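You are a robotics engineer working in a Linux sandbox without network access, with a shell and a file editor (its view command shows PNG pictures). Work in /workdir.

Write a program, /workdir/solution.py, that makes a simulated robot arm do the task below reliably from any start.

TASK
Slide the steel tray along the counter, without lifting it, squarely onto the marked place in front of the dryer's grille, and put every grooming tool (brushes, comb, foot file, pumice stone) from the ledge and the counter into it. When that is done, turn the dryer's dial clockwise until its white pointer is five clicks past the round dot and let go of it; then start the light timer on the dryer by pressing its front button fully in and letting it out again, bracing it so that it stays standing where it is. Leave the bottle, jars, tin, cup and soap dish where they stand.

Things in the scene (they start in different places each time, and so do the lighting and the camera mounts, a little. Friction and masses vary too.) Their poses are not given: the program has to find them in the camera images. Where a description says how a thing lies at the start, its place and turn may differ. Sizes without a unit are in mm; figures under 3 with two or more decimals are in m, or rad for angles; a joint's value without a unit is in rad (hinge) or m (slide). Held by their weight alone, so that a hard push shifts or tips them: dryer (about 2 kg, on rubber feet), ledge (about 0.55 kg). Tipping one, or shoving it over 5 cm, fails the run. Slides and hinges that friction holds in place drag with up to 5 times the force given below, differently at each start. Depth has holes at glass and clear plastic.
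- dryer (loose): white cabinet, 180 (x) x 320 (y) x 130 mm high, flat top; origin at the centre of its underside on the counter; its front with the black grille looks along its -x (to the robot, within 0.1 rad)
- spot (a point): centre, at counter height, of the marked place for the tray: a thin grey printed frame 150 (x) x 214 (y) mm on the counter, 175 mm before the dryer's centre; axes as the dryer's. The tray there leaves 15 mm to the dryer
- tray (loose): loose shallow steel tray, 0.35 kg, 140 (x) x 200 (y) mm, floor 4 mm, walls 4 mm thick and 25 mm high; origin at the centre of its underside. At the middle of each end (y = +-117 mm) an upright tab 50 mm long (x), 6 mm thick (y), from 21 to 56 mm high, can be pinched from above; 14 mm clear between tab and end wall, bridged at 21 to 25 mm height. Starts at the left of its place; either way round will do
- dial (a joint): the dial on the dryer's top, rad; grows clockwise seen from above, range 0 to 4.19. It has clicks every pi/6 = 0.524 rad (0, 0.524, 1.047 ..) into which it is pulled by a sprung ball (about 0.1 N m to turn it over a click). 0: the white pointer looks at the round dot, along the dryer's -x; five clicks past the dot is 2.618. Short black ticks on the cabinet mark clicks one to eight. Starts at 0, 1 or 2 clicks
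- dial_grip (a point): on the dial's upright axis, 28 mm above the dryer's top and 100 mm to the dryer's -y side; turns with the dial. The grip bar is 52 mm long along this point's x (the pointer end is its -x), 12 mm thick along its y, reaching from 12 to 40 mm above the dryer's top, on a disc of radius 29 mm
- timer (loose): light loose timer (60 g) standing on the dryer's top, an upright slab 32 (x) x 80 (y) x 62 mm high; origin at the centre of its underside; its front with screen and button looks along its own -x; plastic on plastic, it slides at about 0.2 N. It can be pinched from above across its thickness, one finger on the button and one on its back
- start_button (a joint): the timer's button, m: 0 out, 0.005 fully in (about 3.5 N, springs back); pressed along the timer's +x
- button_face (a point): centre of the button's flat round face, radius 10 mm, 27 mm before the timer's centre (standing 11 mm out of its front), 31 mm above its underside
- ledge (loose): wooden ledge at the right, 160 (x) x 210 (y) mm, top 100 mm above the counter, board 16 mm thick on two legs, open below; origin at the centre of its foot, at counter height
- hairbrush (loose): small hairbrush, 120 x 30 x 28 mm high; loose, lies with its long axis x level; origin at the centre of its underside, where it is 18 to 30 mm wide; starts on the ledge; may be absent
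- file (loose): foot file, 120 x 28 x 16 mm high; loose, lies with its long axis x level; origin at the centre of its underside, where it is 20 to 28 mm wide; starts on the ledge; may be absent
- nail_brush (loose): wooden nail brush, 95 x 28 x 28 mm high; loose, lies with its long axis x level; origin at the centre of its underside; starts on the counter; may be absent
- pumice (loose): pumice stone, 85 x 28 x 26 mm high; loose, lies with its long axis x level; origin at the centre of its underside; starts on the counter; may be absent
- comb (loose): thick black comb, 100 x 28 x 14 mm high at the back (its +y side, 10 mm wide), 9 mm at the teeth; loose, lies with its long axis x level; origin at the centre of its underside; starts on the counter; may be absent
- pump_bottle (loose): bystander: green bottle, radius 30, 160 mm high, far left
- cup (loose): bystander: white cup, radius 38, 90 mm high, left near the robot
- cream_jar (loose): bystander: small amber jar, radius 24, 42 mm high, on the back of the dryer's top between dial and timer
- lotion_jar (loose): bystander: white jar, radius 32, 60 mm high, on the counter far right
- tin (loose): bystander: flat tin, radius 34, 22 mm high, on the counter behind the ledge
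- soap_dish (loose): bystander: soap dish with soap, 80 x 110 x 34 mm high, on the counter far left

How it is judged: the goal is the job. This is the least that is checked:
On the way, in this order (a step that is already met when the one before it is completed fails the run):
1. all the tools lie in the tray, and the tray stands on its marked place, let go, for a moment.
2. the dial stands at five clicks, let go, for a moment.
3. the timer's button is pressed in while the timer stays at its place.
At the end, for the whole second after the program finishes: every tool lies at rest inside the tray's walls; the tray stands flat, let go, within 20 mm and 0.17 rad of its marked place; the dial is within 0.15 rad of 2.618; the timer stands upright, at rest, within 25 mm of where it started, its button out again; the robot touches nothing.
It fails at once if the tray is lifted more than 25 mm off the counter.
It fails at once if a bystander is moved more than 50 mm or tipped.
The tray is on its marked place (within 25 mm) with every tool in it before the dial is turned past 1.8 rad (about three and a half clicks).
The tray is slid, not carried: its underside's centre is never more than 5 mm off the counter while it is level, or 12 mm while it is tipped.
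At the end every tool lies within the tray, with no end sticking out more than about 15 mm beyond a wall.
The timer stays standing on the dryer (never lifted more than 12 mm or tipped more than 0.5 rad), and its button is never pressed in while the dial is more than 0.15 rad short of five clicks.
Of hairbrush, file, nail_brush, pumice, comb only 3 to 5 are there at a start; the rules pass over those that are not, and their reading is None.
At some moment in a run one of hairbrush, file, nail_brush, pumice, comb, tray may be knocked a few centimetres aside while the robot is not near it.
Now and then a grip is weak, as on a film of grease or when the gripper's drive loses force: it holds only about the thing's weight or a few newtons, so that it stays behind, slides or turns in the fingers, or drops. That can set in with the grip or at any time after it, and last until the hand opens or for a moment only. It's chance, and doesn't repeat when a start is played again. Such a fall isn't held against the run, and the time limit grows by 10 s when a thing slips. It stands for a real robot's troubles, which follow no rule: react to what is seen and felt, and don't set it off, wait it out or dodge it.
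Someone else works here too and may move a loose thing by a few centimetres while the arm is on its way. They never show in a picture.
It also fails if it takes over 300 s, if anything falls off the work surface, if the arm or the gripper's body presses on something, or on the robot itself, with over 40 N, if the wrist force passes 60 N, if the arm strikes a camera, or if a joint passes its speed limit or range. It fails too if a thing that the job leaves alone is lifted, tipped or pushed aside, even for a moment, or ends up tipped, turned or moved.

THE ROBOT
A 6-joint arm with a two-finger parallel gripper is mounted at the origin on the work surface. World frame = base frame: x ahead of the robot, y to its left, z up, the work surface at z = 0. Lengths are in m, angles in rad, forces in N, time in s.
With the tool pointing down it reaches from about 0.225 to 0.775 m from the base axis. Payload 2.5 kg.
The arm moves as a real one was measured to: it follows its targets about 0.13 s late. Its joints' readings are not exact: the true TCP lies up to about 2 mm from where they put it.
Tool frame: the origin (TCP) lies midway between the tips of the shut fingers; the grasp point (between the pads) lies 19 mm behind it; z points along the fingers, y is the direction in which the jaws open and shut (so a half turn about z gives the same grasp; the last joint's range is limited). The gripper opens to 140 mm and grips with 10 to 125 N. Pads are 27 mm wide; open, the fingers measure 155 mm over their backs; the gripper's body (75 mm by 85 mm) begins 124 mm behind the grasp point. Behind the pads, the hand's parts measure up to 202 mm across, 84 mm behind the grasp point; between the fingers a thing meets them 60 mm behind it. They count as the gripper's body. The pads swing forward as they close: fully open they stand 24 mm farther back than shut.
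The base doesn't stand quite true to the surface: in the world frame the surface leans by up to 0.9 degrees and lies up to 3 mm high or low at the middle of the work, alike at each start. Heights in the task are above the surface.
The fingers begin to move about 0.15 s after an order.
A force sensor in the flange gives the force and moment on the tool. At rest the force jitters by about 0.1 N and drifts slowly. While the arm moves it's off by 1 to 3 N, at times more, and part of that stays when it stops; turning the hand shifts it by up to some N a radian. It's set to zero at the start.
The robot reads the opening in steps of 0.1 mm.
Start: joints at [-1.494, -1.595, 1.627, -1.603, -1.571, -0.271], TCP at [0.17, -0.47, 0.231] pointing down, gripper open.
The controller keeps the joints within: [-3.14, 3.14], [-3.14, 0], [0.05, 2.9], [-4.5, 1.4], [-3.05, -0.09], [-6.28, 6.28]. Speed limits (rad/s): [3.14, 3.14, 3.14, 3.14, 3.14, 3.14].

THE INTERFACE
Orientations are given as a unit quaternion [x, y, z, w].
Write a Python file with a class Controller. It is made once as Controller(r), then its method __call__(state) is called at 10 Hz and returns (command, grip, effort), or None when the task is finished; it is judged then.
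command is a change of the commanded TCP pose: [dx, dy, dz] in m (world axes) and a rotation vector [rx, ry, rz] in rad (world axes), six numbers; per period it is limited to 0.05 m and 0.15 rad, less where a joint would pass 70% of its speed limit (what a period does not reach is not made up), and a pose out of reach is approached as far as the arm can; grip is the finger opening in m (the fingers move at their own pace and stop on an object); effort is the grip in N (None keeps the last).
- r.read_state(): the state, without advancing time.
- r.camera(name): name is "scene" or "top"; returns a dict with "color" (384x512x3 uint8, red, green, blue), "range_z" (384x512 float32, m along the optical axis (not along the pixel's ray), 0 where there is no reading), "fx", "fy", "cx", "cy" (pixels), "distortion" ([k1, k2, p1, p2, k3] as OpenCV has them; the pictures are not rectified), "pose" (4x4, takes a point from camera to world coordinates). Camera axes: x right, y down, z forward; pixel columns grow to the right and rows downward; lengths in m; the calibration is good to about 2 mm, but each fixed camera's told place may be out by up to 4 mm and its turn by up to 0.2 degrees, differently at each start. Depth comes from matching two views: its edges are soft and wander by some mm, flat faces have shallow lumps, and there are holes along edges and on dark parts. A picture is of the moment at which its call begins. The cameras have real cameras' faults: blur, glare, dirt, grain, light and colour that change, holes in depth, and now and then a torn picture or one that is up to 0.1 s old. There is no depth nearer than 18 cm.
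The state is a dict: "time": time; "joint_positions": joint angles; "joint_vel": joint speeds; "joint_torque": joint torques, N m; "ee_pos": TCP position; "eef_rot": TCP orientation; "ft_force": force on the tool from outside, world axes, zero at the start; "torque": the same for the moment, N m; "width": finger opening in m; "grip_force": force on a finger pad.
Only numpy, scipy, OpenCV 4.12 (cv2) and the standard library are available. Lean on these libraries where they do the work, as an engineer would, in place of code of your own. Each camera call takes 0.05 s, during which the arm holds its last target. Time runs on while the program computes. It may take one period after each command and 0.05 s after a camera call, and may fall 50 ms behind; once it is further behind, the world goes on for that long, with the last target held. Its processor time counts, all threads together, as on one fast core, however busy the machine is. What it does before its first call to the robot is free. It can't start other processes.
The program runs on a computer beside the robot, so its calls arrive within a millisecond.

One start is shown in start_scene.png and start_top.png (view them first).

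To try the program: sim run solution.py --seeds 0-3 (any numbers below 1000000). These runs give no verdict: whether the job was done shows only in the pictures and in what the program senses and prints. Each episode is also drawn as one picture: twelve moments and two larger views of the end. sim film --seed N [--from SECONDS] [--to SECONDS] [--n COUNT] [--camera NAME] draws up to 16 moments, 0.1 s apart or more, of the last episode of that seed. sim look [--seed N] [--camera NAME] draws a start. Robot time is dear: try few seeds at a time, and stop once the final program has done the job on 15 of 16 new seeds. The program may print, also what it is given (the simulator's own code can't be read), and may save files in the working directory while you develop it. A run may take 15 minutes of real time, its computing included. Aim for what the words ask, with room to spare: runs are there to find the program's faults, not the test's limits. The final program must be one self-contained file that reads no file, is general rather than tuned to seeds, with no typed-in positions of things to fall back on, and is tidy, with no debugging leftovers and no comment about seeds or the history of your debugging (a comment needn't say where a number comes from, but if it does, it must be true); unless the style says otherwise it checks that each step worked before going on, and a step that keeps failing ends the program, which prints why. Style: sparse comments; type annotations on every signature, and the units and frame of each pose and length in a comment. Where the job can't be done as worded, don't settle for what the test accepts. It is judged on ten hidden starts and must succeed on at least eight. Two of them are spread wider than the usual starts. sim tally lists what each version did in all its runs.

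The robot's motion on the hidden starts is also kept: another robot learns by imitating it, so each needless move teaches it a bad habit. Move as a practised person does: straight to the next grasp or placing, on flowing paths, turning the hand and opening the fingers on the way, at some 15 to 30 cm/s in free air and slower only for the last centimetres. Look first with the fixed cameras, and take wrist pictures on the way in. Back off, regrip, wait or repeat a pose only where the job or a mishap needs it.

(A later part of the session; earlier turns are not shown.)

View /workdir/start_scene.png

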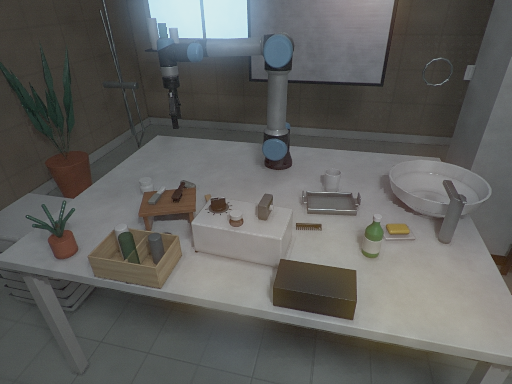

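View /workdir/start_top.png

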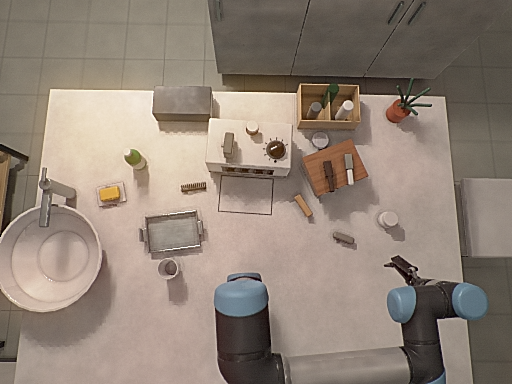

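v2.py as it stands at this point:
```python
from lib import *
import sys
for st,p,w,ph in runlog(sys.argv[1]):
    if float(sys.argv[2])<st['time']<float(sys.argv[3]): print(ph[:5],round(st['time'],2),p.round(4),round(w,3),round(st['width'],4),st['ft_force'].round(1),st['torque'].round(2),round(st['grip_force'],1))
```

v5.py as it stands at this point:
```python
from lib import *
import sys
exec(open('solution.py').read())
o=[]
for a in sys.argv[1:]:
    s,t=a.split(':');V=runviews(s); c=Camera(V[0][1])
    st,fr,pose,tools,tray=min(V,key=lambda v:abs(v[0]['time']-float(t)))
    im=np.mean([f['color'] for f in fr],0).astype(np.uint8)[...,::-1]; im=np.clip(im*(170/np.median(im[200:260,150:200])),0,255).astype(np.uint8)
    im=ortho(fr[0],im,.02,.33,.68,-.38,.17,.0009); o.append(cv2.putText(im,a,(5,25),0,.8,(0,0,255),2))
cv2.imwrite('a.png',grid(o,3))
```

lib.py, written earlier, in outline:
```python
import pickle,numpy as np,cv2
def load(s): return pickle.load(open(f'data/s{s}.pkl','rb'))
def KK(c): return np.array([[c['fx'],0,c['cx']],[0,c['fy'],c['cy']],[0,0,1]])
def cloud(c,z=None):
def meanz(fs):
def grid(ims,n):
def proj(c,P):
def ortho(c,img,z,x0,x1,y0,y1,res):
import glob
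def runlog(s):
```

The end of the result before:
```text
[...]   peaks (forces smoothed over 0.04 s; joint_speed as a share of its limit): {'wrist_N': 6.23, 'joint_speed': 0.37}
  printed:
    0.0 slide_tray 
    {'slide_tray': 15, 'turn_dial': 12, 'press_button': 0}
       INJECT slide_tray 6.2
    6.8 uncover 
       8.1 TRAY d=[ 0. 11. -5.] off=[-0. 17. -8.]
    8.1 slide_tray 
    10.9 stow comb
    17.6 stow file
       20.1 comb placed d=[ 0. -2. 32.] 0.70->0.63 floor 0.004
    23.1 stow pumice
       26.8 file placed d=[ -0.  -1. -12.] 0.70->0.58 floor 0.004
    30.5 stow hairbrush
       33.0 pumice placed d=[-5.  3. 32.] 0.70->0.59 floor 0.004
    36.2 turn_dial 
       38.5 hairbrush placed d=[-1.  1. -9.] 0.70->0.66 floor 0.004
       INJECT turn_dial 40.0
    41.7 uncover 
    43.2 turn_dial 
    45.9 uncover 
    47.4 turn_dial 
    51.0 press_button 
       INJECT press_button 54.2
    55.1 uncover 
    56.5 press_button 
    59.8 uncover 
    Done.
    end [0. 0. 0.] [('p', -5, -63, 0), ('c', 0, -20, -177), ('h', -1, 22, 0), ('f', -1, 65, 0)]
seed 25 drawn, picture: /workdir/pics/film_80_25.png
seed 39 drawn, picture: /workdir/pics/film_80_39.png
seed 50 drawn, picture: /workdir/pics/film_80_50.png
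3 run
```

```bash
cd /workdir; python3 v2.py 25 21.4 25.3; python3 v2.py 39 44.6 46; python3 v5.py 25:0 25:14.2 25:21.8 25:27.7 25:36.5 25:45.2; cp a.png b.png;  python3 - <<'E'
from lib import *
exec(open('solution.py').read())
o=[]
V=runviews(39);c=Camera(V[0][1]);w=None
for st,fr,pose,*_ in V:
    v=View(c,fr,arm_links(pose,st['width']));v.image[...,:2]-=counter_look(v)
    if w is None: w=World(v)
    if len(fr)>=3 and v.in_sight(w.dial,(.04,.04),.17)>.8:
        d=find_dial(v,w.dial);print(round(st['time'],1),((d-w.dial)*1000).round(1),read_dial(v,d)/CLICK)
        o.append(np.clip((v.patch(w.dial,.17,(.06,.06),.0005)[...,0]+1)*200,0,255).astype(np.uint8))
cv2.imwrite('a.png',grid(o,8))
E
```

View /workdir/b.png

View /workdir/a.png

```text
stow 21.43 [ 0.381  -0.2567  0.0138 -3.8612  0.5     0.    ] 0.052 0.052 [0.4 0.4 0.1] [ 0.63  0.7  -0.01] 0.0
stow 21.53 [ 0.3818 -0.2573  0.012  -3.8612  0.5     0.    ] 0.052 0.052 [ 0.5  0.6 -0.2] [ 0.63  0.71 -0.  ] 0.0
stow 21.63 [ 0.3818 -0.2573  0.012  -3.8612  0.5     0.    ] 0.0 0.052 [-0.4  1.  -0.1] [ 0.63  0.71 -0.01] 0.0
stow 21.73 [ 0.3818 -0.2573  0.012  -3.8612  0.5     0.    ] 0.0 0.052 [0.5 0.3 0.3] [ 0.64  0.71 -0.02] 0.0
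stow 21.83 [ 0.3818 -0.2573  0.012  -3.8612  0.5     0.    ] 0.0 0.0422 [-0.4  0.6  0.3] [0.62 0.7  0.  ] 0.0
stow 22.14 [ 0.3818 -0.2573  0.012  -3.8612  0.5     0.    ] 0.0 0.0274 [0.  0.9 2.3] [0.64 0.61 0.03] 13.5
stow 22.24 [ 0.3806 -0.2563  0.015  -3.8612  0.5     0.    ] 0.0 0.0274 [-0.2  0.7  2. ] [0.64 0.6  0.04] 13.5
stow 22.34 [ 0.3771 -0.2532  0.0234 -3.8612  0.5     0.    ] 0.0 0.0274 [ 0.3  0.4 -0.9] [ 0.72  0.8  -0.01] 13.3
stow 22.44 [ 0.3712 -0.2481  0.0376 -3.8612  0.5     0.    ] 0.0 0.0274 [ 0.8  0.4 -1.6] [ 0.7   0.79 -0.  ] 13.3
stow 22.54 [ 0.3631 -0.2409  0.0575 -3.8612  0.5     0.    ] 0.0 0.0274 [0.3 0.3 0.1] [0.71 0.78 0.01] 13.3
stow 22.64 [ 0.3535 -0.2322  0.0811 -3.8603  0.5     0.    ] 0.0 0.0274 [-0.4 -0.2 -0.6] [ 0.7   0.8  -0.01] 13.3
stow 22.74 [ 0.347  -0.2197  0.1036 -3.8463  0.5     0.    ] 0.0 0.0274 [ 0.6 -0.8  0. ] [ 0.68  0.79 -0.01] 13.3
stow 22.84 [ 0.345  -0.2026  0.1227 -3.8137  0.5     0.    ] 0.0 0.0274 [-0.4  1.  -0. ] [ 0.64  0.82 -0.04] 13.3
stow 22.94 [ 0.3472 -0.1827  0.1364 -3.7661  0.5     0.    ] 0.0 0.0274 [ 0.8  0.  -0.9] [ 0.59  0.83 -0.05] 13.3
stow 23.04 [ 0.3522 -0.1618  0.1448 -3.7096  0.5     0.    ] 0.0 0.0274 [-0.5  1.6 -0.9] [ 0.58  0.83 -0.05] 13.3
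stow 23.14 [ 0.359  -0.1407  0.1488 -3.6487  0.5     0.    ] 0.0 0.0274 [ 0.2  0.2 -0.6] [ 0.59  0.86 -0.03] 13.3
stow 23.24 [ 0.3668 -0.12    0.1493 -3.5859  0.5     0.    ] 0.0 0.0274 [ 0.3 -0.  -0.7] [ 0.57  0.87 -0.02] 13.3
stow 23.34 [ 0.3752 -0.0996  0.1469 -3.5229  0.5     0.    ] 0.0 0.0274 [ 1.  -0.4 -1.5] [ 0.53  0.9  -0.02] 13.3
stow 23.44 [ 0.384  -0.0798  0.1419 -3.4604  0.5     0.    ] 0.0 0.0274 [0.8 0.5 1.4] [ 0.46  0.93 -0.01] 13.3
stow 23.54 [ 0.3931 -0.0606  0.1347 -3.3995  0.5     0.    ] 0.0 0.0274 [-0.6  0.4  2.5] [0.42 0.95 0.01] 13.3
stow 23.64 [ 0.4024 -0.042   0.1253 -3.3406  0.5     0.    ] 0.0 0.0274 [0.3 0.3 0.9] [0.36 0.99 0.  ] 13.3
stow 23.74 [ 0.412  -0.0242  0.1137 -3.285   0.5     0.    ] 0.0 0.0274 [0.2 1.3 0.9] [ 0.3   0.98 -0.01] 13.3
stow 23.84 [ 0.422  -0.0077  0.0996 -3.2339  0.5     0.    ] 0.0 0.0274 [-0.3  1.6  0.9] [ 0.22  1.01 -0.02] 13.3
stow 23.94 [ 0.4327  0.0063  0.0826 -3.1915  0.5     0.    ] 0.0 0.0274 [-0.6  0.1  0.7] [ 0.19  1.02 -0.01] 13.3
stow 24.04 [ 0.4425  0.013   0.0654 -3.1714  0.5     0.    ] 0.0 0.0274 [-0.7  2.7 -0.3] [ 0.14  1.01 -0.  ] 13.3
stow 24.14 [ 0.451   0.0129  0.0499 -3.1709  0.5     0.    ] 0.0 0.0274 [-0.9  1.4  0.9] [0.17 1.03 0.03] 13.3
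stow 24.24 [ 0.4572  0.0127  0.0386 -3.1709  0.5     0.    ] 0.0 0.0274 [-0.6  1.2  0.4] [0.16 1.03 0.04] 13.3
stow 24.34 [ 0.4616  0.0126  0.0305 -3.1709  0.5     0.    ] 0.0 0.0274 [-0.   0.8 -1.1] [ 0.07  1.04 -0.01] 13.3
stow 24.44 [ 0.4647  0.0125  0.0247 -3.1709  0.5     0.    ] 0.0 0.0274 [-0.7  0.4 -0.7] [ 0.05  1.06 -0.02] 13.3
stow 24.54 [ 0.4668  0.0124  0.0208 -3.1709  0.5     0.    ] 0.0 0.0274 [0.6 0.5 0.4] [ 0.06  1.06 -0.02] 13.3
stow 24.64 [ 0.4639  0.012   0.0304 -3.1709  0.5     0.    ] 0.0 0.0274 [-5.3  2.1 29. ] [-0.7  -2.   -0.12] 29.0
stow 24.74 [ 0.4639  0.012   0.0304 -3.1709  0.5     0.    ] 0.0 0.0274 [-0.   1.5 -2.9] [ 0.08  1.19 -0.  ] 13.2
stow 24.84 [ 0.4639  0.012   0.0304 -3.1709  0.5     0.    ] 0.036 0.0274 [0.3 1.1 0.6] [ 0.03  1.01 -0.03] 13.2
stow 24.94 [ 0.4639  0.012   0.0304 -3.1709  0.5     0.    ] 0.036 0.0274 [-0.3  1.  -0.1] [ 0.03  1.03 -0.02] 13.2
stow 25.04 [ 0.4639  0.012   0.0304 -3.1709  0.5     0.    ] 0.036 0.0355 [0.  1.5 1.2] [0.21 0.79 0.08] 0.4
stow 25.14 [ 0.4623  0.012   0.0334 -3.1709  0.5     0.    ] 0.036 0.0364 [0.1 1.5 1. ] [0.17 0.79 0.06] 0.3
stow 25.29 [ 0.4574  0.0122  0.0423 -3.1709  0.5     0.    ] 0.036 0.0364 [0.3 0.9 0.5] [ 0.04  0.94 -0.03] 0.0
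turn_ 44.68 [ 0.616  -0.1439  0.155   1.0767  0.      0.    ] 0.05 0.0501 [-0.7 -1.4 -0.1] [ 0.03 -0.01  0.03] 0.0
turn_ 44.78 [ 0.616  -0.1439  0.1501  1.0767  0.      0.    ] 0.05 0.0501 [-1.7 -1.1 -0.5] [0.02 0.01 0.03] 0.0
turn_ 44.88 [ 0.616  -0.1439  0.148   1.0767  0.      0.    ] 0.05 0.0501 [-0.9 -1.4 -0.4] [ 0.03 -0.    0.02] 0.0
turn_ 44.98 [ 0.616  -0.1439  0.148   1.0767  0.      0.    ] 0.0 0.0501 [-1.  -0.9 -0.5] [ 0.02 -0.    0.03] 0.0
turn_ 45.08 [ 0.616  -0.1439  0.148   1.0767  0.      0.    ] 0.0 0.0501 [-1.6 -0.6  0.1] [0.04 0.   0.04] 0.0
turn_ 45.18 [ 0.616  -0.1439  0.148   1.0767  0.      0.    ] 0.0 0.0401 [-1.6 -0.7  0.4] [ 0.04 -0.01  0.04] 0.0
turn_ 45.5 [ 0.616  -0.1439  0.148   1.0767  0.      0.    ] 0.0 0.0361 [-1.6 -1.2  0.6] [0.03 0.   0.03] 0.0
turn_ 45.6 [ 0.616  -0.1439  0.148   1.0767  0.      0.    ] 0.05 0.0361 [-1.4 -1.2  0.4] [0.04 0.01 0.03] 0.0
turn_ 45.7 [ 0.616  -0.1439  0.148   1.0767  0.      0.    ] 0.05 0.0361 [-1.2 -1.2  0.5] [ 0.04 -0.01  0.04] 0.0
turn_ 45.8 [ 0.616  -0.1439  0.148   1.0767  0.      0.    ] 0.05 0.0459 [-1.4 -0.9  0.4] [0.04 0.   0.03] 0.0
uncov 45.9 [ 0.616  -0.1439  0.1513  1.0767  0.      0.    ] 0.05 0.0501 [-1.4 -1.2  0.6] [ 0.04 -0.    0.03] 0.0
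0.0 [ 0. -0.  0.] 1.0
4.4 [-0. -0.  0.] 1.0
8.1 [-0. -0.  0.] 1.0
9.9 [0.3 0.1 0. ] 1.0
10.9 [-0.  -0.1  0. ] 1.0
13.5 [-0. -0.  0.] 1.0
20.1 [-0. -0.  0.] 1.0
26.8 [-0. -0.  0.] 1.0
33.0 [-0. -0.  0.] 1.0
43.2 [-0.  0.  0.] 3.75
47.4 [-0.  0.  0.] 3.75
```

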